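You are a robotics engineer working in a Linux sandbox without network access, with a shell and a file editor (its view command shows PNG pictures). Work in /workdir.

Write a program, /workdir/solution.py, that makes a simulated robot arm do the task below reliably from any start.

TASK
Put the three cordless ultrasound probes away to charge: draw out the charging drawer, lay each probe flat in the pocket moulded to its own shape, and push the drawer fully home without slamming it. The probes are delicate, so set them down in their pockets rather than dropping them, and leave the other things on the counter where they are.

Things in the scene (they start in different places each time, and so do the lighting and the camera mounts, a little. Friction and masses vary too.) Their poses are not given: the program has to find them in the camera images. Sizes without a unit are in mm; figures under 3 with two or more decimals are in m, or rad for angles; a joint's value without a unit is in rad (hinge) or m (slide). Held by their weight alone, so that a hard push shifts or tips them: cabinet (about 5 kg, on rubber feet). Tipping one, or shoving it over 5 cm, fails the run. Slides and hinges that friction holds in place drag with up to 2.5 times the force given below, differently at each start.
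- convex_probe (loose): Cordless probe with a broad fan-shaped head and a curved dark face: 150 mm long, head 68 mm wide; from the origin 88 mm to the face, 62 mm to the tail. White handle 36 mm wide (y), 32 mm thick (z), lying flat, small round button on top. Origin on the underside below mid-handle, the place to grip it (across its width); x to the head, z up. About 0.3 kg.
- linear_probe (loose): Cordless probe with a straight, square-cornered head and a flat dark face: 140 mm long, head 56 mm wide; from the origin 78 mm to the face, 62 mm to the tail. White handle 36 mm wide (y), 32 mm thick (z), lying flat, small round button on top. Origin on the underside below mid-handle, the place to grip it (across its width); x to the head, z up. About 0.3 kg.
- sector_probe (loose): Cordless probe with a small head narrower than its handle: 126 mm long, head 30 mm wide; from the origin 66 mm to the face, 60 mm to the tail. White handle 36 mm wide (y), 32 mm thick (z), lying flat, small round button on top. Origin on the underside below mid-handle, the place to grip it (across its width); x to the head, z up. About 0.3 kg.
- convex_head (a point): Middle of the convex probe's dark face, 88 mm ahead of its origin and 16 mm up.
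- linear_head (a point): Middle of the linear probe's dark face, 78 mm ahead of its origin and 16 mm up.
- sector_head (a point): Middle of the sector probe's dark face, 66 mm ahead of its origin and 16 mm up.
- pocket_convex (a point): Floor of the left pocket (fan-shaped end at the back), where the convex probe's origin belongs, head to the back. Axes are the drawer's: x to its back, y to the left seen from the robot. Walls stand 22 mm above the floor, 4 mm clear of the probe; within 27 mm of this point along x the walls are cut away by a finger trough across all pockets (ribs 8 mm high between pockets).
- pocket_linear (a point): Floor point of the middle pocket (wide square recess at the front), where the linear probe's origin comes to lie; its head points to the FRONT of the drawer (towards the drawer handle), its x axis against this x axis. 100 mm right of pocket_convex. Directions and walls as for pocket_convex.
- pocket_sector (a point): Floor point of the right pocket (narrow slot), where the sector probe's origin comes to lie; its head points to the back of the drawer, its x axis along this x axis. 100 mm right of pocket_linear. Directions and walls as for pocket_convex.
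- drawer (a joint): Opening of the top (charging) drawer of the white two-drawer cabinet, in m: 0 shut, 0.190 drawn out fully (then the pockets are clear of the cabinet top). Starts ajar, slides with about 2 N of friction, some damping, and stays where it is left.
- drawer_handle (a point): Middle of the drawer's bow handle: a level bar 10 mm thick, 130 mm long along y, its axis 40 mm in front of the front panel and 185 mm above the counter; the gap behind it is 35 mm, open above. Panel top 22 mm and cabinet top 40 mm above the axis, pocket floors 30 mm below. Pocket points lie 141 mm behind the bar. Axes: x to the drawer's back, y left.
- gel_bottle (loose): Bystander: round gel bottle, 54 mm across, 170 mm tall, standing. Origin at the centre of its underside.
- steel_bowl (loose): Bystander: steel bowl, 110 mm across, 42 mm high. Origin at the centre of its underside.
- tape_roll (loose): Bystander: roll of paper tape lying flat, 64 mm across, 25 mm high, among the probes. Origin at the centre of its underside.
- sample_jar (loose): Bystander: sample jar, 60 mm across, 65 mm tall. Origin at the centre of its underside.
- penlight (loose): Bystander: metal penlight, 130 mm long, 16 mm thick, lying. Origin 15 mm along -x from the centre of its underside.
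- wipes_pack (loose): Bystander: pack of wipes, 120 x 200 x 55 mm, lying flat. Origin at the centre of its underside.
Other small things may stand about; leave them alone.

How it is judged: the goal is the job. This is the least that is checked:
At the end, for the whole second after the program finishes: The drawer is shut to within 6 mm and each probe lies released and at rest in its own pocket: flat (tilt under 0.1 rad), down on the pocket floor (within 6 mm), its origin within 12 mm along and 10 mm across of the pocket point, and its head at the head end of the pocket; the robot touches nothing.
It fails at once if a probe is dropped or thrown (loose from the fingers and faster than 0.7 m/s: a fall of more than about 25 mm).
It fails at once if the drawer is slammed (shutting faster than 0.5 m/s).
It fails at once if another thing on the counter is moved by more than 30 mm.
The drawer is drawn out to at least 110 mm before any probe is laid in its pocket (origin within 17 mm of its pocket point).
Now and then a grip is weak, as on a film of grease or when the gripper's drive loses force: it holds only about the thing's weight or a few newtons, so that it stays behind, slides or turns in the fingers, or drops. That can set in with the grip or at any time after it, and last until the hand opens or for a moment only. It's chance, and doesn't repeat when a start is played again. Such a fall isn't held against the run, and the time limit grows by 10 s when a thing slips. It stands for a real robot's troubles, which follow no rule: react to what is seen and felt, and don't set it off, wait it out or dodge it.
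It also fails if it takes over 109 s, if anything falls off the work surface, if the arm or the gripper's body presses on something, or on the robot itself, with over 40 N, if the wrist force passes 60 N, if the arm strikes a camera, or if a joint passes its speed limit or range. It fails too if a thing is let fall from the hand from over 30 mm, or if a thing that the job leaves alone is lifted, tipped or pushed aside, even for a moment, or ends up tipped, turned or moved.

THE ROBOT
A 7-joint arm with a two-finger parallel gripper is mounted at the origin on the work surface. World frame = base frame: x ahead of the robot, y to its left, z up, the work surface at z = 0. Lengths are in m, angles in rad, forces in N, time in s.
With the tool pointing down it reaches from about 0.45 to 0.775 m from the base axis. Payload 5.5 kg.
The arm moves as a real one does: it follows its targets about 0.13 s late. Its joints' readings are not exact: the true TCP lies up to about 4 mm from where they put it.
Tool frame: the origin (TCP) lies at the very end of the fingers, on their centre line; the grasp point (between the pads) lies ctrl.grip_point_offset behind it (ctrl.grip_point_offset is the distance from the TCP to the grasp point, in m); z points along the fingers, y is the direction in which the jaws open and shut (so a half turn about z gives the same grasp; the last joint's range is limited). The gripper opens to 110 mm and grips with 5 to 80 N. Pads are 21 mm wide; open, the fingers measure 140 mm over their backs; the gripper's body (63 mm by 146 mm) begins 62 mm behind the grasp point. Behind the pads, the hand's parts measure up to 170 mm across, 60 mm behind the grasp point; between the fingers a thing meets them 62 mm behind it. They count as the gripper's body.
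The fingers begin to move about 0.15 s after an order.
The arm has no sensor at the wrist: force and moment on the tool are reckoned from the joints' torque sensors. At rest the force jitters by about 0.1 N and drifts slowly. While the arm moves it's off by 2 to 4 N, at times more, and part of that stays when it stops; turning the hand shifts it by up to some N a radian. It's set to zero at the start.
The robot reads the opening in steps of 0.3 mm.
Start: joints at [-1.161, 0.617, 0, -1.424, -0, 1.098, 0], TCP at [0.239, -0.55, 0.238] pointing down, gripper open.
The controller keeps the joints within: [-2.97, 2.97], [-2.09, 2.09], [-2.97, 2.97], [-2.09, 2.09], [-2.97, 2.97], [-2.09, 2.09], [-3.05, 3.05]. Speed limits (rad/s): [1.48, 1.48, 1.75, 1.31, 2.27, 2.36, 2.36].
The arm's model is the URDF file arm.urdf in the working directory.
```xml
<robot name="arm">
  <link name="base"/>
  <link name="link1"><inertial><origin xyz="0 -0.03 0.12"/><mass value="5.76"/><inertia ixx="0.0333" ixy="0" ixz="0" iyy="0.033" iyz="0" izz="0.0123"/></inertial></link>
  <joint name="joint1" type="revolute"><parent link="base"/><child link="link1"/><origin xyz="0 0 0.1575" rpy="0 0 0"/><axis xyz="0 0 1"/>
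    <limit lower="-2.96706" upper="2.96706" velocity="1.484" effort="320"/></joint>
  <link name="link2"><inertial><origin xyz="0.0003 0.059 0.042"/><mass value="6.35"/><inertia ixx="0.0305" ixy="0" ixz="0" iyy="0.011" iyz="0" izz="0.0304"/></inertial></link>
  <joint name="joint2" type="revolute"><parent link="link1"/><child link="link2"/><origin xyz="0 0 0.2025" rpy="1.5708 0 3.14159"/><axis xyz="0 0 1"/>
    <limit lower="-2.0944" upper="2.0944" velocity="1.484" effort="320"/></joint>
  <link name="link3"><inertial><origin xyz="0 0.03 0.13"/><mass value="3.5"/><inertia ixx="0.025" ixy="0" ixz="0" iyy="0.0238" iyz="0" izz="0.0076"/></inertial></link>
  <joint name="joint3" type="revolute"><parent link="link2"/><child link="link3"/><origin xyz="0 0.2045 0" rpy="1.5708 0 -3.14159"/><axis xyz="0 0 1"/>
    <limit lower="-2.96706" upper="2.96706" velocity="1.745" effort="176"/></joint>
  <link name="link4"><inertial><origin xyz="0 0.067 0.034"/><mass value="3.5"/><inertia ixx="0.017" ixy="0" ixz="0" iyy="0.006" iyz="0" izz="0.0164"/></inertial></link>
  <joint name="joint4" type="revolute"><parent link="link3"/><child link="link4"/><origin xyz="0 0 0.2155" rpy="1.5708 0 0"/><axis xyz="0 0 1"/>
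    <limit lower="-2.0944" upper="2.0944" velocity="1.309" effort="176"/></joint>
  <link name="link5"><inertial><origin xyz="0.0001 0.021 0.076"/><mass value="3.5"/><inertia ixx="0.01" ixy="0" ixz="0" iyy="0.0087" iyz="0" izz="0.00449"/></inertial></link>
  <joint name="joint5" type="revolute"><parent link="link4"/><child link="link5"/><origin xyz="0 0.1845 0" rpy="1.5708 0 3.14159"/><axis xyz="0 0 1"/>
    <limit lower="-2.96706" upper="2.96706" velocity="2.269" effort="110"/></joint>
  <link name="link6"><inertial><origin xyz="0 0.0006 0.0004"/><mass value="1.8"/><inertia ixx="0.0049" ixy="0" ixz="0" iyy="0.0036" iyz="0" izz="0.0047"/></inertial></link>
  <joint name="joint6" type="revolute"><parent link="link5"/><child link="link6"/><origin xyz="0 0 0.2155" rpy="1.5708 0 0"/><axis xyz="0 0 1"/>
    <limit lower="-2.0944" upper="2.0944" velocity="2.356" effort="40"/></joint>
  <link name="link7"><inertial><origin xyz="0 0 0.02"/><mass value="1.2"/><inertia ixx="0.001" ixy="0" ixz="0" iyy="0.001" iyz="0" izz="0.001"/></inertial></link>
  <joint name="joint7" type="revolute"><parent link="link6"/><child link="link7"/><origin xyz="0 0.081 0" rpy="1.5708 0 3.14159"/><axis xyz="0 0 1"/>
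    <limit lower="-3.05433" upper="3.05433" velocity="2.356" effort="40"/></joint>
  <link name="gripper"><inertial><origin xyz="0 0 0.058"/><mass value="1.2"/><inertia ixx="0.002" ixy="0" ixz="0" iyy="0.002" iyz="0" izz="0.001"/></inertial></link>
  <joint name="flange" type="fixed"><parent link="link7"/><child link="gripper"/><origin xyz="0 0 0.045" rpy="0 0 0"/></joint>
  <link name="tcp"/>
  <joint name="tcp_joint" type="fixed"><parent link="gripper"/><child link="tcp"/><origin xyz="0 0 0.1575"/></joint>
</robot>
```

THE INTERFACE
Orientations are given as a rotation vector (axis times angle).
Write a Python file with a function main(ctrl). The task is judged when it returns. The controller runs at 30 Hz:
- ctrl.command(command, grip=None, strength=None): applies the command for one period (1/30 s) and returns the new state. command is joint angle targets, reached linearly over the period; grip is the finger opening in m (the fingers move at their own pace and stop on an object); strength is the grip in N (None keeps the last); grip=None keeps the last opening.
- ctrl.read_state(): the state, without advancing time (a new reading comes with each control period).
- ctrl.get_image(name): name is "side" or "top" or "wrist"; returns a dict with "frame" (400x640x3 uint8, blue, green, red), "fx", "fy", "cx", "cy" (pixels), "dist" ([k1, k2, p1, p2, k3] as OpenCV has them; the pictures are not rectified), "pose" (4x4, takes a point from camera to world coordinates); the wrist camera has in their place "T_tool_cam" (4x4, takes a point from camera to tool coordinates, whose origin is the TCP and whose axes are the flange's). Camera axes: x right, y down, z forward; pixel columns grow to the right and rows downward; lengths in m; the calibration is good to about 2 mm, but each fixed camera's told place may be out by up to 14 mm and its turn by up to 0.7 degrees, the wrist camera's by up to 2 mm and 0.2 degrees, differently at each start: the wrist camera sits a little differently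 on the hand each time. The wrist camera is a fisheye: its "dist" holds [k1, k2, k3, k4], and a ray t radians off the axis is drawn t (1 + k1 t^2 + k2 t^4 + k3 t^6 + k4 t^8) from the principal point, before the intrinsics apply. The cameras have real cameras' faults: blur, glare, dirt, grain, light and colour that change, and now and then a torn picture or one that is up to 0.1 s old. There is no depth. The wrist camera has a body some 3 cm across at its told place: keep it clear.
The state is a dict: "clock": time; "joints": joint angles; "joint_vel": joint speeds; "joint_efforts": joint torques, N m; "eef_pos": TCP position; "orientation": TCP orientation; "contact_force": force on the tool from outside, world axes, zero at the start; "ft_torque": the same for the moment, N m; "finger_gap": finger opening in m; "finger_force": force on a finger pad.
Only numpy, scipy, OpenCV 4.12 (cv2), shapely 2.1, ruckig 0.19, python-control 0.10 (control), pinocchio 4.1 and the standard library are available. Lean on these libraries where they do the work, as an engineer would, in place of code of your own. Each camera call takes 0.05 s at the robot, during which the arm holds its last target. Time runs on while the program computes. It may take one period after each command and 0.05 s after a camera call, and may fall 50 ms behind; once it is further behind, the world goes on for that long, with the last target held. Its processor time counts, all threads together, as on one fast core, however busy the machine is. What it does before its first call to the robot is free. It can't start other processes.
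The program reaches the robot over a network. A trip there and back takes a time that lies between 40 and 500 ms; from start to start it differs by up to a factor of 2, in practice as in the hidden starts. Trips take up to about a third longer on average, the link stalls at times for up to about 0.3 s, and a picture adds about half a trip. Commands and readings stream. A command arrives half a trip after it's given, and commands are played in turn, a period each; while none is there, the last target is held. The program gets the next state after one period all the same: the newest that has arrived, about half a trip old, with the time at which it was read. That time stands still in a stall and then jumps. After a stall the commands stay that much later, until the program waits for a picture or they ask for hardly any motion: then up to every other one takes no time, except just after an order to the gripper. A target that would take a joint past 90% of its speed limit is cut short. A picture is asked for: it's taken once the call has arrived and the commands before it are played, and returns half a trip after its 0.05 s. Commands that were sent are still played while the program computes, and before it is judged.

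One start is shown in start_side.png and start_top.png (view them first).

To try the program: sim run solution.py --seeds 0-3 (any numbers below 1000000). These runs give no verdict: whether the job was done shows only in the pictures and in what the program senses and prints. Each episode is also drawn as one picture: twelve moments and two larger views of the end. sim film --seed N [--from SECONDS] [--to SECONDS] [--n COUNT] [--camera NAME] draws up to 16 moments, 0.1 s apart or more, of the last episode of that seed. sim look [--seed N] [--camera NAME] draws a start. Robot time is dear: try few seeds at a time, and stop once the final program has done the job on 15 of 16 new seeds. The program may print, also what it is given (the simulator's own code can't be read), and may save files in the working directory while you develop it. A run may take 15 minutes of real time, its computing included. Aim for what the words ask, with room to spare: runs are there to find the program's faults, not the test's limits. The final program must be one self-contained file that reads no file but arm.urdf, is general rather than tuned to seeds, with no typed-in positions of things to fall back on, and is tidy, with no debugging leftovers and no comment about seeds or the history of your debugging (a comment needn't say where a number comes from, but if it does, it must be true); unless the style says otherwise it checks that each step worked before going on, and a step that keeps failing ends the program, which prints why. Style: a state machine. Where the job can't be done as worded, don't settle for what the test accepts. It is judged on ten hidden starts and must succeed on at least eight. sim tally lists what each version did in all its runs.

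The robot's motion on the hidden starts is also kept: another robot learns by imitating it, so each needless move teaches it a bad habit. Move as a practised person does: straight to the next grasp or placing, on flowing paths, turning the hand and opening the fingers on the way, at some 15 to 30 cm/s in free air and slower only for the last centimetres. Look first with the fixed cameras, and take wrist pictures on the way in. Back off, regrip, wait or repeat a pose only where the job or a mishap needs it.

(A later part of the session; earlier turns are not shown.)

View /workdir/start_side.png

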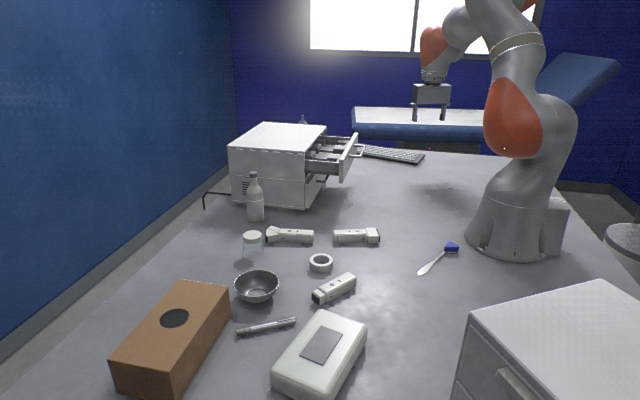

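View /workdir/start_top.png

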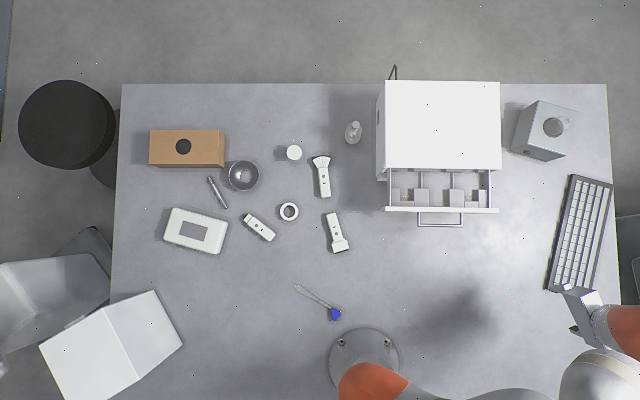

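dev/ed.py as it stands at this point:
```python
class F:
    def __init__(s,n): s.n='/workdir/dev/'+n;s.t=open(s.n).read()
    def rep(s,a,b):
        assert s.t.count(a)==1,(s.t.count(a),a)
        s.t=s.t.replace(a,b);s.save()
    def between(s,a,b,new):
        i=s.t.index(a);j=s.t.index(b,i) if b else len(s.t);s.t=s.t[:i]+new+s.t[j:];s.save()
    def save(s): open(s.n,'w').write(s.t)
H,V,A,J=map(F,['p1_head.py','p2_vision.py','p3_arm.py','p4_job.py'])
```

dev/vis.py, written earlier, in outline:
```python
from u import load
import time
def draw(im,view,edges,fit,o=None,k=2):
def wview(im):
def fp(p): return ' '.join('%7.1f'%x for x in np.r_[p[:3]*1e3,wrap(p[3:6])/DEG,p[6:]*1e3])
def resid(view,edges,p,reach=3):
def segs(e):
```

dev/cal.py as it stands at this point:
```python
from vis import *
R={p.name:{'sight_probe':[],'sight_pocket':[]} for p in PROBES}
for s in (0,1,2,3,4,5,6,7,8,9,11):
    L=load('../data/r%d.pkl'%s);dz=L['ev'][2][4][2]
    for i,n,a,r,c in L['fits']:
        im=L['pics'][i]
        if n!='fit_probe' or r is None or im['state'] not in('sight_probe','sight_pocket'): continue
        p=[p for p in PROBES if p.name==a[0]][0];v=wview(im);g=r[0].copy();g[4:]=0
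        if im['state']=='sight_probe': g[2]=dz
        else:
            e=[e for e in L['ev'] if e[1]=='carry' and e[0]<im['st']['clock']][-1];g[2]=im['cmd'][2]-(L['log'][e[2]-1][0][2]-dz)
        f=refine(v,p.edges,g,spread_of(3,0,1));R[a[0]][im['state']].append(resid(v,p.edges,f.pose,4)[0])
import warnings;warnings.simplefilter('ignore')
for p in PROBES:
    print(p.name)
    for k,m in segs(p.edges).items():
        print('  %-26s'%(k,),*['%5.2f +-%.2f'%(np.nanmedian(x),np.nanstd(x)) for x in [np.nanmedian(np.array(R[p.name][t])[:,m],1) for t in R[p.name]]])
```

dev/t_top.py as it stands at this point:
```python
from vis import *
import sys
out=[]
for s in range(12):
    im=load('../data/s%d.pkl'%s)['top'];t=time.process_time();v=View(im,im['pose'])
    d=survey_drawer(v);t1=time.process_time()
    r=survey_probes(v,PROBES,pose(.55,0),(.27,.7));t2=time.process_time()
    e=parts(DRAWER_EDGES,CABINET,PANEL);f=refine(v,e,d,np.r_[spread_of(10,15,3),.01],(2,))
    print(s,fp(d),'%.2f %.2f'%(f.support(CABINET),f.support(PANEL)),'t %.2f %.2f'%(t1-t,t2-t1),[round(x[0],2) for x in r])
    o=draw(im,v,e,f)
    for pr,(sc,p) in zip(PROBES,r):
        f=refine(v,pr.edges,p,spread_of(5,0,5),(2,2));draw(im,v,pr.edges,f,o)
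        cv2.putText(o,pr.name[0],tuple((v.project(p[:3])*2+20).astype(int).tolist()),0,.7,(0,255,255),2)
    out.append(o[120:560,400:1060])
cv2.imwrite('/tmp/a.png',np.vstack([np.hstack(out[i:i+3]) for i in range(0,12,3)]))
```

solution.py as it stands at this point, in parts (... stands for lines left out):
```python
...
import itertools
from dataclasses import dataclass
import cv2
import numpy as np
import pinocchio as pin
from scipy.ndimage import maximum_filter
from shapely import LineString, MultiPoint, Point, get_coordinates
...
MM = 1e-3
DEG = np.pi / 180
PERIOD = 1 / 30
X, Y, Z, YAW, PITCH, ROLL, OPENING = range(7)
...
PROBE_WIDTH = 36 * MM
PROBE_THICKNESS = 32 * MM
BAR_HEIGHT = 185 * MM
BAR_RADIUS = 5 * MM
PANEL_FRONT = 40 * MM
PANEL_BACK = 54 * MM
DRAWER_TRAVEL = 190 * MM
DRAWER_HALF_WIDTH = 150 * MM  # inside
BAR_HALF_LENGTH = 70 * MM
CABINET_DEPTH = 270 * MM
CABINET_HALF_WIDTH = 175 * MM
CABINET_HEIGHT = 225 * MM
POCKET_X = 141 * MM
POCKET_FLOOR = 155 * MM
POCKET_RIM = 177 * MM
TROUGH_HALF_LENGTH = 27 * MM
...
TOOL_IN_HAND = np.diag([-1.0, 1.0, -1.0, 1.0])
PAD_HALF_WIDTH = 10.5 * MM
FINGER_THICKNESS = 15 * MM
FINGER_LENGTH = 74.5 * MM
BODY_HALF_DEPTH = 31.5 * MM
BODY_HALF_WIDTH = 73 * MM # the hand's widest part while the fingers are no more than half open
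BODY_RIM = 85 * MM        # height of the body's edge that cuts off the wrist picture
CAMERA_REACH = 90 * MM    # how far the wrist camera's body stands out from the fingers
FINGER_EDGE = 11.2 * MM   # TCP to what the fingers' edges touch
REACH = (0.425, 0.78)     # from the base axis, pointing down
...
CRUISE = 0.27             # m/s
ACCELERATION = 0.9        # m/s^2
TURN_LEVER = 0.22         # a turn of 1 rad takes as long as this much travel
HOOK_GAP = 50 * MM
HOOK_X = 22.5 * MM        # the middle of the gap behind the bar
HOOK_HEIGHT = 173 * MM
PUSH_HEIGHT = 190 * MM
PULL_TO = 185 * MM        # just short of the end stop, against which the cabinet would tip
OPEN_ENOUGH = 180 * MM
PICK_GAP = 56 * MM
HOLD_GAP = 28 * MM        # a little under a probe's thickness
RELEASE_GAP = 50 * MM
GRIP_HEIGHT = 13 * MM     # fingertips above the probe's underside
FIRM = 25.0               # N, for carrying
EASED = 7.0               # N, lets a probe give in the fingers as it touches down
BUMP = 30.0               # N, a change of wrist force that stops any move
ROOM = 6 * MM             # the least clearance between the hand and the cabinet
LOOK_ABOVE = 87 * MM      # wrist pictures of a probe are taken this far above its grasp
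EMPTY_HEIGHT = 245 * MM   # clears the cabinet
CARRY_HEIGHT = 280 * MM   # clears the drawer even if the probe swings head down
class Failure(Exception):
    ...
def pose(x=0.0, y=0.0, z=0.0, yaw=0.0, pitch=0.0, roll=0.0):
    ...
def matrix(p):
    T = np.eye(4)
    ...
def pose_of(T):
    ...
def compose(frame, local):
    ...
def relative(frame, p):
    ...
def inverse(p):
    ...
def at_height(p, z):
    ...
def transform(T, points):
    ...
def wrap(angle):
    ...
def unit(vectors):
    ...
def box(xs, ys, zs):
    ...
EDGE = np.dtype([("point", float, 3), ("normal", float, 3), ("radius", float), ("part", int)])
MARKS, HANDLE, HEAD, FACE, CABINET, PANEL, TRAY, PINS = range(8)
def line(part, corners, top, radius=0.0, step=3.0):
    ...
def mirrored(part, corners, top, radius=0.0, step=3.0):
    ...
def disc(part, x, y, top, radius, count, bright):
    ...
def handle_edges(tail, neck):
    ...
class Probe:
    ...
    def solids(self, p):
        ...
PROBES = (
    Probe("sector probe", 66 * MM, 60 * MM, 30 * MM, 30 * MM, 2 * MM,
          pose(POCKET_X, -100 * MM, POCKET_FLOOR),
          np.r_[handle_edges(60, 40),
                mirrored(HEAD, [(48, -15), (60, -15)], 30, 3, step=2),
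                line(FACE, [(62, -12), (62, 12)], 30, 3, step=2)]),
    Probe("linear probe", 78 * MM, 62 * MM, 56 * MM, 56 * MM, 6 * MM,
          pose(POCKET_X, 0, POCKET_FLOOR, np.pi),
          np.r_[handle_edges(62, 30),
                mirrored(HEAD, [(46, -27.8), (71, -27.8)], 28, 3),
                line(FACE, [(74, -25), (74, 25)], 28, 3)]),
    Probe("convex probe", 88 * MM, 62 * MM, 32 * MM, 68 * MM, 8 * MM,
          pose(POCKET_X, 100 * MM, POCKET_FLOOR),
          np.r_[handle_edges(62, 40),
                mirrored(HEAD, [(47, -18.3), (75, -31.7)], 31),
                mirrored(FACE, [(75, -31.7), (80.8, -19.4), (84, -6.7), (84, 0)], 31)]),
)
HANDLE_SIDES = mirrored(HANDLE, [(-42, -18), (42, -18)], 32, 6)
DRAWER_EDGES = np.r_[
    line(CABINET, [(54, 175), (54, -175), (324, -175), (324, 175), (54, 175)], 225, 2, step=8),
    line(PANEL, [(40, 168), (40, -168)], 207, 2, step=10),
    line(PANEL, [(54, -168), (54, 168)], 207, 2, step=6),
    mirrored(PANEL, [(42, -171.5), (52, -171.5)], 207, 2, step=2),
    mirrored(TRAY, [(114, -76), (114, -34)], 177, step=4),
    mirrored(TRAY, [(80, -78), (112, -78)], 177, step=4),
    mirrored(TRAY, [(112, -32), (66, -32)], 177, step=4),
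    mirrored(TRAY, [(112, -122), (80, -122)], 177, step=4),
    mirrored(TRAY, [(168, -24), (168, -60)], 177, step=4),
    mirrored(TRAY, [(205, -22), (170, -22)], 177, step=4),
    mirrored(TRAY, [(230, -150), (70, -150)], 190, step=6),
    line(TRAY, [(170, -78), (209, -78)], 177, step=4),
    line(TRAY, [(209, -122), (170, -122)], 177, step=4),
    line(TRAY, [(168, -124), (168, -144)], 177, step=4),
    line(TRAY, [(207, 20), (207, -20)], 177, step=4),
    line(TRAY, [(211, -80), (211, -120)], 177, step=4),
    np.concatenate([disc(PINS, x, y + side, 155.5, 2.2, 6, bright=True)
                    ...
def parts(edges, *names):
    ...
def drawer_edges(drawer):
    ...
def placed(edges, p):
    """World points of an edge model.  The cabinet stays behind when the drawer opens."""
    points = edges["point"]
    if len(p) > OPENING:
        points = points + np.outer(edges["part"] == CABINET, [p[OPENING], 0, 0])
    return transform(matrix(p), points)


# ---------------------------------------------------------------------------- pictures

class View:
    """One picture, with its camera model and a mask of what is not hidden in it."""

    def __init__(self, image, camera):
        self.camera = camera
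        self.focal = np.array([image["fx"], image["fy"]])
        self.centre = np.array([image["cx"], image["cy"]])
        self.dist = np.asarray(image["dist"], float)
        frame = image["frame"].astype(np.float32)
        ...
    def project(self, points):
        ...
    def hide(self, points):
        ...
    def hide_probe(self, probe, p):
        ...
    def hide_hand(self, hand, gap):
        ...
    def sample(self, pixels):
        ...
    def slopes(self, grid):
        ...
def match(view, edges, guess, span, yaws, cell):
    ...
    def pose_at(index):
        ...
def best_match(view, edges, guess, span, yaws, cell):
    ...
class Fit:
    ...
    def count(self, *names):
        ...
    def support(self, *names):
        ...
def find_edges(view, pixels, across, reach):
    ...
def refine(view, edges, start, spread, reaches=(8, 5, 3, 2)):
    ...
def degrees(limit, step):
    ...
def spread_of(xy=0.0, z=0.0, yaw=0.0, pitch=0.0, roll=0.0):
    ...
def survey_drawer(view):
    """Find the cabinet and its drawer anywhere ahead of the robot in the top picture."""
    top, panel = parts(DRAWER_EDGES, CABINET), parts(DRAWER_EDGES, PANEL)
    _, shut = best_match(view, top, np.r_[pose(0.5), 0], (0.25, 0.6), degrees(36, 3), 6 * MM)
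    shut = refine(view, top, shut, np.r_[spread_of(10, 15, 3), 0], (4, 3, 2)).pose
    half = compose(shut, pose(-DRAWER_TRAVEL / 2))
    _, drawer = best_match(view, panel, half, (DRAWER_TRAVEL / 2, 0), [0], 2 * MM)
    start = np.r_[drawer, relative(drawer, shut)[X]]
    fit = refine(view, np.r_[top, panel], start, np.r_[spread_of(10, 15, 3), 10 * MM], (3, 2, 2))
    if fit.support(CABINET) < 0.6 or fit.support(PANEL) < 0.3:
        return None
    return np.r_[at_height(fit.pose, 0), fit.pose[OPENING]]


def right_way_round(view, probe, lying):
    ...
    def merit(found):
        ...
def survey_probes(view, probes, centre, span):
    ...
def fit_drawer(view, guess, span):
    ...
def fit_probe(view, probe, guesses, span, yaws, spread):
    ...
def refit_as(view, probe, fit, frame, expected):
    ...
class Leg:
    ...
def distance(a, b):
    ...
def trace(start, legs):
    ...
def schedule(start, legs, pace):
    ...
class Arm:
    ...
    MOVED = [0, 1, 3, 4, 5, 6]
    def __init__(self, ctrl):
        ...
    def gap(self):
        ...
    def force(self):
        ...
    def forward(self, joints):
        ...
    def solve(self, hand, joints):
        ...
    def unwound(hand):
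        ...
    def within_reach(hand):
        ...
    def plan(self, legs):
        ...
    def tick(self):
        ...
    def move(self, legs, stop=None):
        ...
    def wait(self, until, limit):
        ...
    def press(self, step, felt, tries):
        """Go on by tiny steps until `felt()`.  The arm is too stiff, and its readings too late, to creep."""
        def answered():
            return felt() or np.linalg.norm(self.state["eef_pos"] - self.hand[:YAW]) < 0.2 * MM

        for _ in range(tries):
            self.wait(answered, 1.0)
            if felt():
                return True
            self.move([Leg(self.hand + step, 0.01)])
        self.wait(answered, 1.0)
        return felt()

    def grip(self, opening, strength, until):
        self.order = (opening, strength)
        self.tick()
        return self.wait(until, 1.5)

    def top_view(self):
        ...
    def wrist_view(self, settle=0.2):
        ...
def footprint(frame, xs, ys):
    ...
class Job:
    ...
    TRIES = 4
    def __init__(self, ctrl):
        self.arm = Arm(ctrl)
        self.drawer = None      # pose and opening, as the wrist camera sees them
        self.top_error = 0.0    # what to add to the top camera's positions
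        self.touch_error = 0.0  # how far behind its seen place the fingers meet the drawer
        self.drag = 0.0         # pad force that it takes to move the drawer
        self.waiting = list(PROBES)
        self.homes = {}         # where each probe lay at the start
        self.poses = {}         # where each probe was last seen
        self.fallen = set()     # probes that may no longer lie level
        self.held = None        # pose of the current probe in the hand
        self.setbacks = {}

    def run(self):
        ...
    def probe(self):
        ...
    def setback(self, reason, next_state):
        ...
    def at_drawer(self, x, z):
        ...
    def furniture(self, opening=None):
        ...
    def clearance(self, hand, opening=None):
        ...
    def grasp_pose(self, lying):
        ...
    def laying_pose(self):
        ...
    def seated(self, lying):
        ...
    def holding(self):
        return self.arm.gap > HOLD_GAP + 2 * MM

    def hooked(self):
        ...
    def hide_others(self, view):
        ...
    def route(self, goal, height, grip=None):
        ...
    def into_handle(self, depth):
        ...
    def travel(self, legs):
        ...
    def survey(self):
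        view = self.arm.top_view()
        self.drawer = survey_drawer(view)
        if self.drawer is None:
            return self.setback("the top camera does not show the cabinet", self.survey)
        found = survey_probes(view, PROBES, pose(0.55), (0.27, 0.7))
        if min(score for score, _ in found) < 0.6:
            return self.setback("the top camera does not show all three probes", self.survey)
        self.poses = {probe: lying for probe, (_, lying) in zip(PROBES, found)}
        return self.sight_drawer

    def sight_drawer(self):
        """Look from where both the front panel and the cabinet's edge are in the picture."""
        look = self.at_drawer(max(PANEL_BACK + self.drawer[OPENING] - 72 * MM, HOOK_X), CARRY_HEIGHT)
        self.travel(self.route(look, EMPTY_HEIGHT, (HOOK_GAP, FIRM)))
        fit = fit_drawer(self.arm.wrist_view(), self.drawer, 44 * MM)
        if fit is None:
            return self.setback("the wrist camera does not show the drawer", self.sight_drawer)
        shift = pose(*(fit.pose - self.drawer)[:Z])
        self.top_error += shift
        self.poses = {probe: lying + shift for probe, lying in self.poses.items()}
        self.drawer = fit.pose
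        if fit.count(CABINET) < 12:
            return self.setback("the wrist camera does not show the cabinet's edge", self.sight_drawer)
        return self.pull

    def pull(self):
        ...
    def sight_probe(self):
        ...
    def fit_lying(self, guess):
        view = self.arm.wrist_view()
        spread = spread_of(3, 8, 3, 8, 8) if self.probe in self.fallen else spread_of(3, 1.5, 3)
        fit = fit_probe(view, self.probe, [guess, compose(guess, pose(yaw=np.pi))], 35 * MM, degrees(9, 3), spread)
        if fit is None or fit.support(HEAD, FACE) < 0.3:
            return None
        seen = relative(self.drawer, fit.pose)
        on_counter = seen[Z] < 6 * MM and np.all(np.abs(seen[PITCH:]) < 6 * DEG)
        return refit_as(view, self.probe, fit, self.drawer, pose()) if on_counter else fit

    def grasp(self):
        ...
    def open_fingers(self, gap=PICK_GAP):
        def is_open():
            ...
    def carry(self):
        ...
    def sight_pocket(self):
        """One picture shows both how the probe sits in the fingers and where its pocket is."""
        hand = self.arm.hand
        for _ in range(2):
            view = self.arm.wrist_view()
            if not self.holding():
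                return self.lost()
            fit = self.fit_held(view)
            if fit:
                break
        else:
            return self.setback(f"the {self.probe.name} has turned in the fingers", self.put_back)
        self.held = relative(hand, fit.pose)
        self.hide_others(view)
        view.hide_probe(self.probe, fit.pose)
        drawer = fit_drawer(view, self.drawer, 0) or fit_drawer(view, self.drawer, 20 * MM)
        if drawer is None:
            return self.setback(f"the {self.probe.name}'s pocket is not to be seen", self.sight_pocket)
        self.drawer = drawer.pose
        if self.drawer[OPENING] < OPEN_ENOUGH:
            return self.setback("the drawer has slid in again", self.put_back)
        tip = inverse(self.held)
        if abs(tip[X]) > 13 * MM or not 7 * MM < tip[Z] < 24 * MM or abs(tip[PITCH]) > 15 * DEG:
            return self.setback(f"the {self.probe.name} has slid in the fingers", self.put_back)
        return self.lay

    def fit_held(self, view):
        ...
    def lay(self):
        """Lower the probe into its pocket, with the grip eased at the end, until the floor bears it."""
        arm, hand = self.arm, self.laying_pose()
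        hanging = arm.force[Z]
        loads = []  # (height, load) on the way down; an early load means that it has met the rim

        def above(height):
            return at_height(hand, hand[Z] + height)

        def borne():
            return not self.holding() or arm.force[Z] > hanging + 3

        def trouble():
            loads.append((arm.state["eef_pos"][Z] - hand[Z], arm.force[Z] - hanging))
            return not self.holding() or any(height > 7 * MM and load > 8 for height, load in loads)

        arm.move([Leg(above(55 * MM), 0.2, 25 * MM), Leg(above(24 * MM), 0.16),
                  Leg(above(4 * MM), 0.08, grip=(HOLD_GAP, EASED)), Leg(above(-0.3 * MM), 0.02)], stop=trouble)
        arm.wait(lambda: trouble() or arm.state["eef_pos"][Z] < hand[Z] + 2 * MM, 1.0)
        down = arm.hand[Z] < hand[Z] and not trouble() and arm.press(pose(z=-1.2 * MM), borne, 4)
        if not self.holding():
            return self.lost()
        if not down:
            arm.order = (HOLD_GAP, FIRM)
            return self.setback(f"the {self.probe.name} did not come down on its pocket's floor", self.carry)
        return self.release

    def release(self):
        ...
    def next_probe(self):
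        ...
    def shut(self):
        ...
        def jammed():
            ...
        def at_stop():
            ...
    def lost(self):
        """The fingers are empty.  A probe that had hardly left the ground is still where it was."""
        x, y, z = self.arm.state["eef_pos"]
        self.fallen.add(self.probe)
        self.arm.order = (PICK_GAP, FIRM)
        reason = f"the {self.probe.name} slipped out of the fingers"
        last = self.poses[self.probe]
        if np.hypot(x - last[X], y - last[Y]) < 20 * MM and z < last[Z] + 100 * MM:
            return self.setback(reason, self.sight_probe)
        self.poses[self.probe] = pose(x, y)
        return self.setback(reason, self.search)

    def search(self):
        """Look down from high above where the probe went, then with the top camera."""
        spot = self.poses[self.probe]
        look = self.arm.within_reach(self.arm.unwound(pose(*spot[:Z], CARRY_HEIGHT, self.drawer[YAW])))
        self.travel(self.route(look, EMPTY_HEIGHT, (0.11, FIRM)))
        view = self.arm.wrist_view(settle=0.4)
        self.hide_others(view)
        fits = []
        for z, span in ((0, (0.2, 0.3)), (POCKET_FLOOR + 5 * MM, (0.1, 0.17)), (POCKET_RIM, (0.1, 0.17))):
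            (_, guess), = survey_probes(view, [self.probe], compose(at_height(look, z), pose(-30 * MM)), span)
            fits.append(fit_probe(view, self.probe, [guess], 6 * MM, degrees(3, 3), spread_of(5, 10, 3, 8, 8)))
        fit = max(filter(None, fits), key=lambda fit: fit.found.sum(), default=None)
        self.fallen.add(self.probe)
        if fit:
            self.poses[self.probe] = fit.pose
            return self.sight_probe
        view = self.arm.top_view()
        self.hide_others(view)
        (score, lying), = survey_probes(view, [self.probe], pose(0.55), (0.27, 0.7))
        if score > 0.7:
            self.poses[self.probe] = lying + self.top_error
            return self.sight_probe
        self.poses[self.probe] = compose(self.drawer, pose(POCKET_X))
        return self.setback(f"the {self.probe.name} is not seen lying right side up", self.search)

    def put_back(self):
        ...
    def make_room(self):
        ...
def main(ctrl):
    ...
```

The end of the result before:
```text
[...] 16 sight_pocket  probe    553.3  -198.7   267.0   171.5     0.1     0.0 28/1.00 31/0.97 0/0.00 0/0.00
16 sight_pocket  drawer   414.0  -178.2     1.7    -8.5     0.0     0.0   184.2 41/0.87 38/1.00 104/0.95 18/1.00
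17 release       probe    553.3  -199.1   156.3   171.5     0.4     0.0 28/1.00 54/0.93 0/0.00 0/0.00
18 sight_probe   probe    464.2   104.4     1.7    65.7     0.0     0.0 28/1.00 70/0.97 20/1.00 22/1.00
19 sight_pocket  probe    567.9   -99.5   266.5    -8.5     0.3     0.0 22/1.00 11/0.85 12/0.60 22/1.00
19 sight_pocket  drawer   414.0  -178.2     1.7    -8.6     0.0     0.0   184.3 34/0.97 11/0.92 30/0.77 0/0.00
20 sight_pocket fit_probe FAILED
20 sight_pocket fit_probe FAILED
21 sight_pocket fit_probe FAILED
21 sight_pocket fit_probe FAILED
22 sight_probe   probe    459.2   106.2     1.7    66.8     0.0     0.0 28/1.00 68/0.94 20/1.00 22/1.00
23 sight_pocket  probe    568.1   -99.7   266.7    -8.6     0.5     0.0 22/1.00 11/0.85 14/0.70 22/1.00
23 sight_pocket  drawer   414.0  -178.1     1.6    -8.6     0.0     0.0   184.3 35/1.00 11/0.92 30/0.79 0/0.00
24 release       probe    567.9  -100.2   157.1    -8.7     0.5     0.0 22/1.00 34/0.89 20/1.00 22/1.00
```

```bash
cd /workdir/dev; python3 - <<'E'
from ed import *
A.rep("return self.wait(until, 1.5)","return self.wait(until, PATIENCE)")
A.t=A.t.replace("self.wait(answered, 1.0)","self.wait(answered, PATIENCE)");A.save()
J.rep("hand[Z] + 2 * MM, 1.0)","hand[Z] + 2 * MM, PATIENCE)")
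H.rep("ROOM = ","PATIENCE = 2.0            # s, the longest wait for a reading to catch up with an order\nROOM = ")
J.rep("        fit = fit_drawer(self.arm.wrist_view(), self.drawer, 44 * MM)\n","        view = self.arm.wrist_view()\n        fit = fit_drawer(view, self.drawer, 44 * MM) or fit_drawer(view, self.drawer, 80 * MM)\n")
J.rep("""        self.drawer = drawer.pose
""","""        jump = np.linalg.norm((drawer.pose - self.drawer)[:Z])
        self.drawer = drawer.pose
        if jump > 2 * MM:
            return self.setback(f"the {self.probe.name}'s pocket seems to have moved", self.sight_pocket)
""")
J.rep("""        return self.arm.gap > HOLD_GAP + 2 * MM
""","""        if self.arm.gap < HOLD_GAP + 2 * MM:
            return False
        self.held_at = self.arm.state["eef_pos"]
        return True
""")
J.rep("        self.setbacks = {}\n","        self.held_at = None     # where the TCP was when the probe was last felt\n        self.setbacks = {}\n")
J.rep('x, y, z = self.arm.state["eef_pos"]','x, y, z = self.held_at')
J.rep("< 20 * MM and z < last[Z] + 100 * MM","< 20 * MM and z < last[Z] + 80 * MM")
J.t=J.t.replace("pose(0.55), (0.27, 0.7)","*WORK_AREA");J.save()
V.rep("# ---------------------------------------------------------------------------- pictures\n","# ---------------------------------------------------------------------------- pictures\n\nWORK_AREA = (pose(0.55), (0.3, 0.7))  # middle and half extents of the counter that the top camera searches\n\n")
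V.rep("best_match(view, top, np.r_[pose(0.5), 0], (0.25, 0.6), degrees(36, 3), 6 * MM)","best_match(view, top, np.r_[WORK_AREA[0], 0], WORK_AREA[1], degrees(36, 3), 6 * MM)")
E
cat p1_head.py p2_vision.py p3_arm.py p4_job.py > ../solution.py
python3 - <<'E'
from vis import *
import glob,collections
S=collections.defaultdict(list)
for s in (12,13,14,16,17,18,19,7,10):
    try:L=load('../data/r%d.pkl'%s)
    except Exception: continue
    for i,n,a,r,c in L['fits']:
        st=L['pics'][i]['state']
        if r is None: print(s,i,st,n,'failed');continue
        f=Fit(*r)
        if n=='fit_probe': S[st,n].append((f.support(MARKS),f.support(MARKS)+f.support(HANDLE,HEAD,FACE),f.support(HEAD,FACE)))
        else: S[st,n].append((f.count(PANEL,TRAY,PINS),f.support(PANEL,TRAY,PINS),f.count(CABINET)))
for k,v in S.items(): print(k,len(v),np.min(v,0).round(2),np.median(v,0).round(2))
m=[]
for s in range(42):
    im=load('../data/s%d.pkl'%s)['top'];v=View(im,im['pose']);d=survey_drawer(v);r=survey_probes(v,PROBES,*WORK_AREA)
    m.append([d[0],d[1],d[6],min(x[0] for x in r),*[abs(wrap(x[1][3]+p.pocket[3]-.45)) for x,p in zip(r,PROBES)]])
print(np.min(m,0).round(2),np.max(m,0).round(2))
E
cat ../solution.py | awk 'length>120' ; cat p4_job.py
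```

```text
13 5 sight_pocket fit_probe failed
13 5 sight_pocket fit_probe failed
13 6 sight_pocket fit_probe failed
13 6 sight_pocket fit_probe failed
13 20 sight_pocket fit_probe failed
13 20 sight_pocket fit_probe failed
13 21 sight_pocket fit_probe failed
13 21 sight_pocket fit_probe failed
10 7 sight_pocket fit_probe failed
10 12 sight_pocket fit_probe failed
10 12 sight_pocket fit_probe failed
10 13 sight_pocket fit_probe failed
10 13 sight_pocket fit_probe failed
('sight_drawer', 'fit_drawer') 9 [174.     0.83  44.  ] [196.     0.91  49.  ]
('pull', 'fit_drawer') 10 [114.     0.71   0.  ] [123.     0.77   0.  ]
('sight_probe', 'fit_probe') 38 [1.   1.84 0.94] [1.   1.97 1.  ]
('sight_pocket', 'fit_probe') 31 [0.72 1.44 0.  ] [1.   1.79 0.76]
('sight_pocket', 'fit_drawer') 31 [37.    0.76 29.  ] [146.     0.87  34.  ]
('release', 'fit_probe') 28 [0.93 1.68 0.  ] [1.   1.89 1.  ]
[ 0.46 -0.25  0.06  0.82  0.01  0.05  0.04] [ 0.54 -0.17  0.12  0.96  0.86  0.85  0.83]
        fit = fit_probe(self.arm.wrist_view(settle=0), self.probe, [guess], 10 * MM, degrees(3, 3), spread_of(3, 2, 2, 2))
# ---------------------------------------------------------------------------- the job

def footprint(frame, xs, ys):
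    return MultiPoint(transform(matrix(frame), box(xs, ys, (0,)))[:, :Z]).convex_hull


class Job:
    """The state machine.  Each state is a method that returns the next state, or None when done.

    survey > sight_drawer > pull > (sight_probe > grasp > carry > sight_pocket > lay > release) x 3 > shut
    After a slip: search (probe lost), put_back (probe askew in the fingers), make_room (drawer in the way).
    """

    TRIES = 4

    def __init__(self, ctrl):
        self.arm = Arm(ctrl)
        self.drawer = None      # pose and opening, as the wrist camera sees them
        self.top_error = 0.0    # what to add to the top camera's positions
        self.touch_error = 0.0  # how far behind its seen place the fingers meet the drawer
        self.drag = 0.0         # pad force that it takes to move the drawer
        self.waiting = list(PROBES)
        self.homes = {}         # where each probe lay at the start
        self.poses = {}         # where each probe was last seen
        self.fallen = set()     # probes that may no longer lie level
        self.held = None        # pose of the current probe in the hand
        self.held_at = None     # where the TCP was when the probe was last felt
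        self.setbacks = {}

    def run(self):
        state = self.survey
        while state:
            state = state()

    @property
    def probe(self):
        return self.waiting[0]

    def setback(self, reason, next_state):
        """Report a step that failed and go to `next_state`, unless it has failed too often."""
        self.setbacks[reason] = self.setbacks.get(reason, 0) + 1
        if self.setbacks[reason] >= self.TRIES:
            raise Failure(f"{reason}, {self.TRIES} times")
        print(f"{self.arm.state['clock']:.1f} s: {reason}")
        return next_state

    # ---- where things are

    def at_drawer(self, x, z):
        return self.arm.unwound(compose(self.drawer, pose(x, 0, z)))

    def furniture(self, opening=None):
        """Outline of the cabinet with its drawer as it stands, or at another opening."""
        opening = self.drawer[OPENING] if opening is None else opening
        frame = compose(self.drawer, pose(self.drawer[OPENING] - opening))
        body = footprint(frame, (PANEL_FRONT, PANEL_BACK + opening + CABINET_DEPTH),
                         (-CABINET_HALF_WIDTH, CABINET_HALF_WIDTH))
        return body.union(footprint(frame, (-5 * MM, PANEL_FRONT), (-BAR_HALF_LENGTH, BAR_HALF_LENGTH)))

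    def clearance(self, hand, opening=None):
        """The level distance between the hand and the cabinet, where they are at one height."""
        body = footprint(hand, (-BODY_HALF_DEPTH, BODY_HALF_DEPTH), (-BODY_HALF_WIDTH, BODY_HALF_WIDTH))
        camera = footprint(hand, (0, CAMERA_REACH), (-15 * MM, 15 * MM))
        return np.inf if hand[Z] > POCKET_FLOOR else body.union(camera).distance(self.furniture(opening))

    def grasp_pose(self, lying):
        """The hand's pose for gripping the current probe so that its pocket is under the camera later."""
        hand = compose(lying, pose(self.probe.grip_x, 0, GRIP_HEIGHT, self.probe.pocket[YAW]))
        hand[ROLL] = 0
        if lying[Z] > POCKET_FLOOR - 20 * MM:
            reach = PICK_GAP / 2 + FINGER_THICKNESS
            fingers = footprint(hand, (-PAD_HALF_WIDTH, PAD_HALF_WIDTH), (-reach, reach))
            trough = footprint(self.drawer, POCKET_X + np.array([-1, 1]) * TROUGH_HALF_LENGTH,
                               (-DRAWER_HALF_WIDTH, DRAWER_HALF_WIDTH))
            if not trough.contains(fingers.buffer(2 * MM)):
                hand[Z] = max(hand[Z], self.drawer[Z] + POCKET_RIM + 5 * MM)
        return self.arm.unwound(hand)

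    def laying_pose(self):
        return self.arm.unwound(compose(compose(self.drawer, self.probe.pocket), inverse(self.held)))

    def seated(self, lying):
        off = relative(compose(self.drawer, self.probe.pocket), lying)
        return np.all(np.abs(off) < [7 * MM, 6 * MM, 6 * MM, 8 * DEG, 5 * DEG, 8 * DEG])

    def holding(self):
        if self.arm.gap < HOLD_GAP + 2 * MM:
            return False
        self.held_at = self.arm.state["eef_pos"]
        return True

    def hooked(self):
        x, y, z = relative(self.drawer, self.arm.hand)[:YAW]
        return 0 < x < PANEL_FRONT and abs(y) < BAR_HALF_LENGTH and z < BAR_HEIGHT

    def hide_others(self, view):
        for probe, lying in self.poses.items():
            if probe is not self.probe:
                view.hide_probe(probe, lying)

    def route(self, goal, height, grip=None):
        """Legs from here to `goal`: straight up from where things lie, and at `height` near the cabinet."""
        start = compose(self.arm.hand, pose(5 * MM)) if self.hooked() else self.arm.hand
        zone = self.furniture().buffer(80 * MM)
        track = LineString([start[:Z], goal[:Z]])
        legs = []
        if track.length < 40 * MM and goal[Z] > start[Z] + 30 * MM:
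            legs.append(Leg(at_height(start, (start[Z] + goal[Z]) / 2), blend=30 * MM))
        elif track.length >= 40 * MM:
            lift = height if zone.contains(Point(start[:Z])) else 90 * MM
            if start[Z] < lift - 5 * MM:
                start = at_height(start, lift)
                legs.append(Leg(start, blend=38 * MM))
            crossing = track.intersection(zone)
            if not crossing.is_empty:
                shares = [track.project(Point(xy), normalized=True) for xy in get_coordinates(crossing)]
                for share in (min(shares), max(shares)):
                    via = start + share * (goal - start)
                    if share > 0.01 and via[Z] < height - 5 * MM:
                        legs.append(Leg(at_height(via, height), blend=70 * MM))
        legs.append(Leg(goal))
        legs[min(1, len(legs) - 1)].grip = grip
        return legs

    def into_handle(self, depth):
        """Legs that bring the fingertips down to `depth` between the bar and the front panel."""
        x = HOOK_X + self.touch_error
        legs = self.route(self.at_drawer(x, 235 * MM), 235 * MM, (HOOK_GAP, FIRM))
        legs[-1].blend = 25 * MM
        return legs + [Leg(self.at_drawer(x, depth), 0.14, 5 * MM)]

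    def travel(self, legs):
        if not self.arm.move(legs):
            raise Failure("the hand bumped into something on its way")

    # ---- opening the drawer

    def survey(self):
        view = self.arm.top_view()
        self.drawer = survey_drawer(view)
        if self.drawer is None:
            return self.setback("the top camera does not show the cabinet", self.survey)
        found = survey_probes(view, PROBES, *WORK_AREA)
        if min(score for score, _ in found) < 0.6:
            return self.setback("the top camera does not show all three probes", self.survey)
        self.poses = {probe: lying for probe, (_, lying) in zip(PROBES, found)}
        return self.sight_drawer

    def sight_drawer(self):
        """Look from where both the front panel and the cabinet's edge are in the picture."""
        look = self.at_drawer(max(PANEL_BACK + self.drawer[OPENING] - 72 * MM, HOOK_X), CARRY_HEIGHT)
        self.travel(self.route(look, EMPTY_HEIGHT, (HOOK_GAP, FIRM)))
        view = self.arm.wrist_view()
        fit = fit_drawer(view, self.drawer, 44 * MM) or fit_drawer(view, self.drawer, 80 * MM)
        if fit is None:
            return self.setback("the wrist camera does not show the drawer", self.sight_drawer)
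        shift = pose(*(fit.pose - self.drawer)[:Z])
        self.top_error += shift
        self.poses = {probe: lying + shift for probe, lying in self.poses.items()}
        self.drawer = fit.pose
        if fit.count(CABINET) < 12:
            return self.setback("the wrist camera does not show the cabinet's edge", self.sight_drawer)
        return self.pull

    def pull(self):
        """Hook both fingers behind the bar and draw the drawer out."""
        self.open_fingers(HOOK_GAP)
        hook = HOOK_X + self.touch_error
        stroke = PULL_TO - self.drawer[OPENING]
        end = BAR_RADIUS + FINGER_EDGE + self.touch_error - stroke
        legs = self.into_handle(HOOK_HEIGHT)
        legs += [Leg(self.at_drawer(max(hook - 10 * MM, end), HOOK_HEIGHT), 0.07),
                 Leg(self.at_drawer(min(end + 15 * MM, max(hook - 10 * MM, end)), HOOK_HEIGHT), 0.17),
                 Leg(self.at_drawer(end, HOOK_HEIGHT), 0.06)]
        if not self.arm.move(legs):
            raise Failure("the hand met too much resistance at the drawer's handle")
        expected = np.r_[compose(self.drawer, pose(-stroke)), PULL_TO]
        fit = fit_drawer(self.arm.wrist_view(), expected, 8 * MM) or fit_drawer(self.arm.wrist_view(), expected, 8 * MM)
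        if fit is None:
            return self.setback("the drawer did not follow the hand", self.sight_drawer)
        moved = -relative(self.drawer, fit.pose)[X]
        self.drawer = np.r_[compose(self.drawer, pose(-moved)), self.drawer[OPENING] + moved]
        self.touch_error = relative(self.drawer, self.arm.hand)[X] - BAR_RADIUS - FINGER_EDGE
        self.drag = self.arm.state["finger_force"]
        if self.drawer[OPENING] < OPEN_ENOUGH:
            return self.setback("the drawer is not out far enough", self.pull)
        return self.sight_probe

    # ---- fetching a probe

    def sight_probe(self):
        guess = self.poses[self.probe]
        grasp = self.grasp_pose(guess)
        look = self.arm.within_reach(pose(*grasp[:Z], grasp[Z] + LOOK_ABOVE, grasp[YAW]))
        if self.clearance(look) == 0:
            return self.make_room
        if self.clearance(look) < 2 * ROOM:
            look[Z] = CABINET_HEIGHT - FINGER_LENGTH + 10 * MM
        self.travel(self.route(look, EMPTY_HEIGHT, (PICK_GAP, FIRM)))
        fit = self.fit_lying(guess) or self.fit_lying(guess)
        if fit is None:
            return self.setback(f"the {self.probe.name} is not seen lying right side up", self.search)
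        self.poses[self.probe] = fit.pose
        self.homes.setdefault(self.probe, fit.pose)
        if self.seated(fit.pose):
            return self.next_probe()
        if abs(fit.pose[ROLL]) > 40 * DEG:
            raise Failure(f"the {self.probe.name} has rolled too far onto its side to be gripped")
        if abs(wrap(fit.pose[YAW] - guess[YAW])) > 30 * DEG:
            return self.setback(f"the {self.probe.name} points another way than it seemed", self.sight_probe)
        return self.grasp

    def fit_lying(self, guess):
        view = self.arm.wrist_view()
        spread = spread_of(3, 8, 3, 8, 8) if self.probe in self.fallen else spread_of(3, 1.5, 3)
        fit = fit_probe(view, self.probe, [guess, compose(guess, pose(yaw=np.pi))], 35 * MM, degrees(9, 3), spread)
        if fit is None or fit.support(HEAD, FACE) < 0.3:
            return None
        seen = relative(self.drawer, fit.pose)
        on_counter = seen[Z] < 6 * MM and np.all(np.abs(seen[PITCH:]) < 6 * DEG)
        return refit_as(view, self.probe, fit, self.drawer, pose()) if on_counter else fit

    def grasp(self):
        arm, lying = self.arm, self.poses[self.probe]
        hand = self.grasp_pose(lying)
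        if self.clearance(hand) < ROOM:
            return self.make_room
        self.open_fingers()
        if not arm.move([Leg(compose(hand, pose(z=45 * MM)), 0.2, 20 * MM),
                         Leg(compose(hand, pose(z=10 * MM)), 0.15), Leg(hand, 0.07)]):
            return self.setback(f"the fingers bumped on the way to the {self.probe.name}", self.sight_probe)
        arm.grip(HOLD_GAP, FIRM, lambda: arm.gap < PROBE_WIDTH + 1.5 * MM and
                 (arm.state["finger_force"] > 1 or not self.holding()))
        if abs(arm.gap - PROBE_WIDTH) > 2 * MM:
            self.open_fingers()
            return self.setback(f"the fingers did not close on the {self.probe.name}", self.sight_probe)
        seen = relative(hand, lying)
        self.held = pose(seen[X], 0, seen[Z], self.probe.pocket[YAW], seen[PITCH])
        return self.carry if self.drawer[OPENING] >= OPEN_ENOUGH else self.put_back

    def open_fingers(self, gap=PICK_GAP):
        def is_open():
            return abs(self.arm.gap - gap) < 3 * MM

        if not (is_open() or self.arm.grip(gap, EASED, is_open)):
            raise Failure("the fingers do not open")

    def carry(self):
        goal = self.laying_pose()
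        if self.arm.move(self.route(pose(*goal[:Z], CARRY_HEIGHT, goal[YAW]), CARRY_HEIGHT),
                         stop=lambda: not self.holding()):
            return self.sight_pocket
        if self.holding():
            raise Failure(f"the {self.probe.name} bumped into something on its way")
        return self.lost()

    # ---- putting it away

    def sight_pocket(self):
        """One picture shows both how the probe sits in the fingers and where its pocket is."""
        hand = self.arm.hand
        for _ in range(2):
            view = self.arm.wrist_view()
            if not self.holding():
                return self.lost()
            fit = self.fit_held(view)
            if fit:
                break
        else:
            return self.setback(f"the {self.probe.name} has turned in the fingers", self.put_back)
        self.held = relative(hand, fit.pose)
        self.hide_others(view)
        view.hide_probe(self.probe, fit.pose)
        drawer = fit_drawer(view, self.drawer, 0) or fit_drawer(view, self.drawer, 20 * MM)
        if drawer is None:
            return self.setback(f"the {self.probe.name}'s pocket is not to be seen", self.sight_pocket)
        jump = np.linalg.norm((drawer.pose - self.drawer)[:Z])
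        self.drawer = drawer.pose
        if jump > 2 * MM:
            return self.setback(f"the {self.probe.name}'s pocket seems to have moved", self.sight_pocket)
        if self.drawer[OPENING] < OPEN_ENOUGH:
            return self.setback("the drawer has slid in again", self.put_back)
        tip = inverse(self.held)
        if abs(tip[X]) > 13 * MM or not 7 * MM < tip[Z] < 24 * MM or abs(tip[PITCH]) > 15 * DEG:
            return self.setback(f"the {self.probe.name} has slid in the fingers", self.put_back)
        return self.lay

    def fit_held(self, view):
        """Fit the held probe.  Unless it has plainly slipped, its height and pitch are those of the grasp."""
        hand, pivot = self.arm.hand, pose(z=12 * MM)
        for pitches in ([0], degrees(18, 6)):
            guesses = [compose(compose(hand, pivot + pose(pitch=pitch)), self.held - pivot) for pitch in pitches]
            fit = fit_probe(view, self.probe, guesses, (15 * MM, 5 * MM), [0], spread_of(3, 1.5, 0.15, 2))
            if fit:
                change = np.abs(relative(hand, fit.pose) - self.held)
                slipped = change[Z] > 3 * MM or change[PITCH] > 3.5 * DEG
                return fit if slipped else refit_as(view, self.probe, fit, hand, self.held)
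        return None

    def lay(self):
        """Lower the probe into its pocket, with the grip eased at the end, until the floor bears it."""
        arm, hand = self.arm, self.laying_pose()
        hanging = arm.force[Z]
        loads = []  # (height, load) on the way down; an early load means that it has met the rim

        def above(height):
            return at_height(hand, hand[Z] + height)

        def borne():
            return not self.holding() or arm.force[Z] > hanging + 3

        def trouble():
            loads.append((arm.state["eef_pos"][Z] - hand[Z], arm.force[Z] - hanging))
            return not self.holding() or any(height > 7 * MM and load > 8 for height, load in loads)

        arm.move([Leg(above(55 * MM), 0.2, 25 * MM), Leg(above(24 * MM), 0.16),
                  Leg(above(4 * MM), 0.08, grip=(HOLD_GAP, EASED)), Leg(above(-0.3 * MM), 0.02)], stop=trouble)
        arm.wait(lambda: trouble() or arm.state["eef_pos"][Z] < hand[Z] + 2 * MM, PATIENCE)
        down = arm.hand[Z] < hand[Z] and not trouble() and arm.press(pose(z=-1.2 * MM), borne, 4)
        if not self.holding():
            return self.lost()
        if not down:
            arm.order = (HOLD_GAP, FIRM)
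            return self.setback(f"the {self.probe.name} did not come down on its pocket's floor", self.carry)
        return self.release

    def release(self):
        self.open_fingers(RELEASE_GAP)
        guess = compose(self.drawer, self.probe.pocket)
        fit = fit_probe(self.arm.wrist_view(settle=0), self.probe, [guess], 10 * MM, degrees(3, 3), spread_of(3, 2, 2, 2))
        self.poses[self.probe] = fit.pose if fit else guess
        if fit and self.seated(fit.pose):
            return self.next_probe()
        self.fallen.add(self.probe)
        return self.setback(f"the {self.probe.name} is not seen seated in its pocket", self.sight_probe)

    def next_probe(self):
        print(f"{self.arm.state['clock']:.1f} s: the {self.probe.name} is in its pocket")
        self.waiting.pop(0)
        return self.sight_probe if self.waiting else self.shut

    # ---- shutting the drawer

    def shut(self):
        """Push the front panel with the fingers' edges until the stop is felt where it should be."""
        arm = self.arm
        touch = PANEL_FRONT - FINGER_EDGE + self.touch_error
        home = touch + self.drawer[OPENING]

        def jammed():
            return arm.state["finger_force"] > self.drag + 9

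        def at_stop():
            reached = relative(self.drawer, pose(*arm.state["eef_pos"]))[X]
            return reached > home - 2.5 * MM and arm.state["finger_force"] > self.drag + 1.5

        legs = self.into_handle(PUSH_HEIGHT)
        legs += [Leg(self.at_drawer(touch + 4 * MM, PUSH_HEIGHT), 0.07),
                 Leg(self.at_drawer(home - 20 * MM, PUSH_HEIGHT), 0.17),
                 Leg(self.at_drawer(home - 4 * MM, PUSH_HEIGHT), 0.06),
                 Leg(self.at_drawer(home + 0.3 * MM, PUSH_HEIGHT), 0.015)]
        nudge = self.at_drawer(0.6 * MM, 0) - self.at_drawer(0, 0)
        is_shut = arm.move(legs, stop=jammed) and arm.press(nudge, at_stop, 6)
        self.travel([Leg(compose(arm.hand, pose(-5 * MM)), 0.15, 3 * MM),
                     Leg(compose(arm.hand, pose(-20 * MM, 0, 45 * MM)), 0.2)])
        if not is_shut:
            raise Failure("the drawer did not come to its stop where it should")
        self.drawer = np.r_[compose(self.drawer, pose(self.drawer[OPENING])), 0]
        print(f"{arm.state['clock']:.1f} s: the drawer is shut")
        return self.sight_probe if self.waiting else None

    # ---- after a slip

    def lost(self):
        """The fingers are empty.  A probe that had hardly left the ground is still where it was."""
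        x, y, z = self.held_at
        self.fallen.add(self.probe)
        self.arm.order = (PICK_GAP, FIRM)
        reason = f"the {self.probe.name} slipped out of the fingers"
        last = self.poses[self.probe]
        if np.hypot(x - last[X], y - last[Y]) < 20 * MM and z < last[Z] + 80 * MM:
            return self.setback(reason, self.sight_probe)
        self.poses[self.probe] = pose(x, y)
        return self.setback(reason, self.search)

    def search(self):
        """Look down from high above where the probe went, then with the top camera."""
        spot = self.poses[self.probe]
        look = self.arm.within_reach(self.arm.unwound(pose(*spot[:Z], CARRY_HEIGHT, self.drawer[YAW])))
        self.travel(self.route(look, EMPTY_HEIGHT, (0.11, FIRM)))
        view = self.arm.wrist_view(settle=0.4)
        self.hide_others(view)
        fits = []
        for z, span in ((0, (0.2, 0.3)), (POCKET_FLOOR + 5 * MM, (0.1, 0.17)), (POCKET_RIM, (0.1, 0.17))):
            (_, guess), = survey_probes(view, [self.probe], compose(at_height(look, z), pose(-30 * MM)), span)
            fits.append(fit_probe(view, self.probe, [guess], 6 * MM, degrees(3, 3), spread_of(5, 10, 3, 8, 8)))
        fit = max(filter(None, fits), key=lambda fit: fit.found.sum(), default=None)
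        self.fallen.add(self.probe)
        if fit:
            self.poses[self.probe] = fit.pose
            return self.sight_probe
        view = self.arm.top_view()
        self.hide_others(view)
        (score, lying), = survey_probes(view, [self.probe], *WORK_AREA)
        if score > 0.7:
            self.poses[self.probe] = lying + self.top_error
            return self.sight_probe
        self.poses[self.probe] = compose(self.drawer, pose(POCKET_X))
        return self.setback(f"the {self.probe.name} is not seen lying right side up", self.search)

    def put_back(self):
        """Lay the probe where it first lay, on an arc that rolls it level about its head, and let go."""
        home = self.homes[self.probe]
        aside = compose(self.drawer, pose(y=np.sign(relative(self.drawer, home)[Y]) * 5 * MM)) - self.drawer[:OPENING]
        while self.clearance(self.grasp_pose(home), PULL_TO) < 1.5 * ROOM:
            home = home + aside
        hand = self.grasp_pose(home)
        head = compose(home, pose(self.probe.face))
        radius = self.probe.face - self.probe.grip_x
        outward = (hand - head)[:Z] / np.linalg.norm((hand - head)[:Z])
        arc = [self.arm.within_reach(np.r_[head[:Z] + outward * radius * np.cos(angle),
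                                           hand[Z] + radius * np.sin(angle), hand[YAW:]])
               for angle in np.linspace(50, 0, 5) * DEG]
        legs = self.route(at_height(arc[0], hand[Z] + radius + 20 * MM), CARRY_HEIGHT)
        legs[-1].blend = 15 * MM
        legs += [Leg(point, 0.1, 10 * MM) for point in arc[:3]]
        legs += [Leg(arc[3], 0.06, 10 * MM, (HOLD_GAP, EASED)), Leg(arc[4], 0.04)]
        hanging = self.arm.force[Z]
        arrived = self.arm.move(legs, stop=lambda: not self.holding())
        if arrived:
            self.arm.press(pose(z=-2 * MM), lambda: self.arm.force[Z] > hanging + 6, 3)
        if not self.holding():
            return self.lost()
        if not arrived:
            raise Failure(f"the {self.probe.name} bumped into something while being put back")
        self.open_fingers()
        self.poses[self.probe] = home
        return self.sight_probe if self.drawer[OPENING] >= OPEN_ENOUGH else self.pull

    def make_room(self):
        """The open drawer is in the hand's way: shut it, move the probe clear, and open it again."""
        if self.drawer[OPENING] == 0 or self.clearance(self.grasp_pose(self.poses[self.probe]), 0) < ROOM:
            raise Failure(f"the {self.probe.name} lies too close to the cabinet to be gripped")
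        return self.setback(f"the drawer is in the way of the {self.probe.name}", self.shut)


def main(ctrl):
    try:
        Job(ctrl).run()
    except Failure as failure:
        print(f"Stopped: {failure}.")
```

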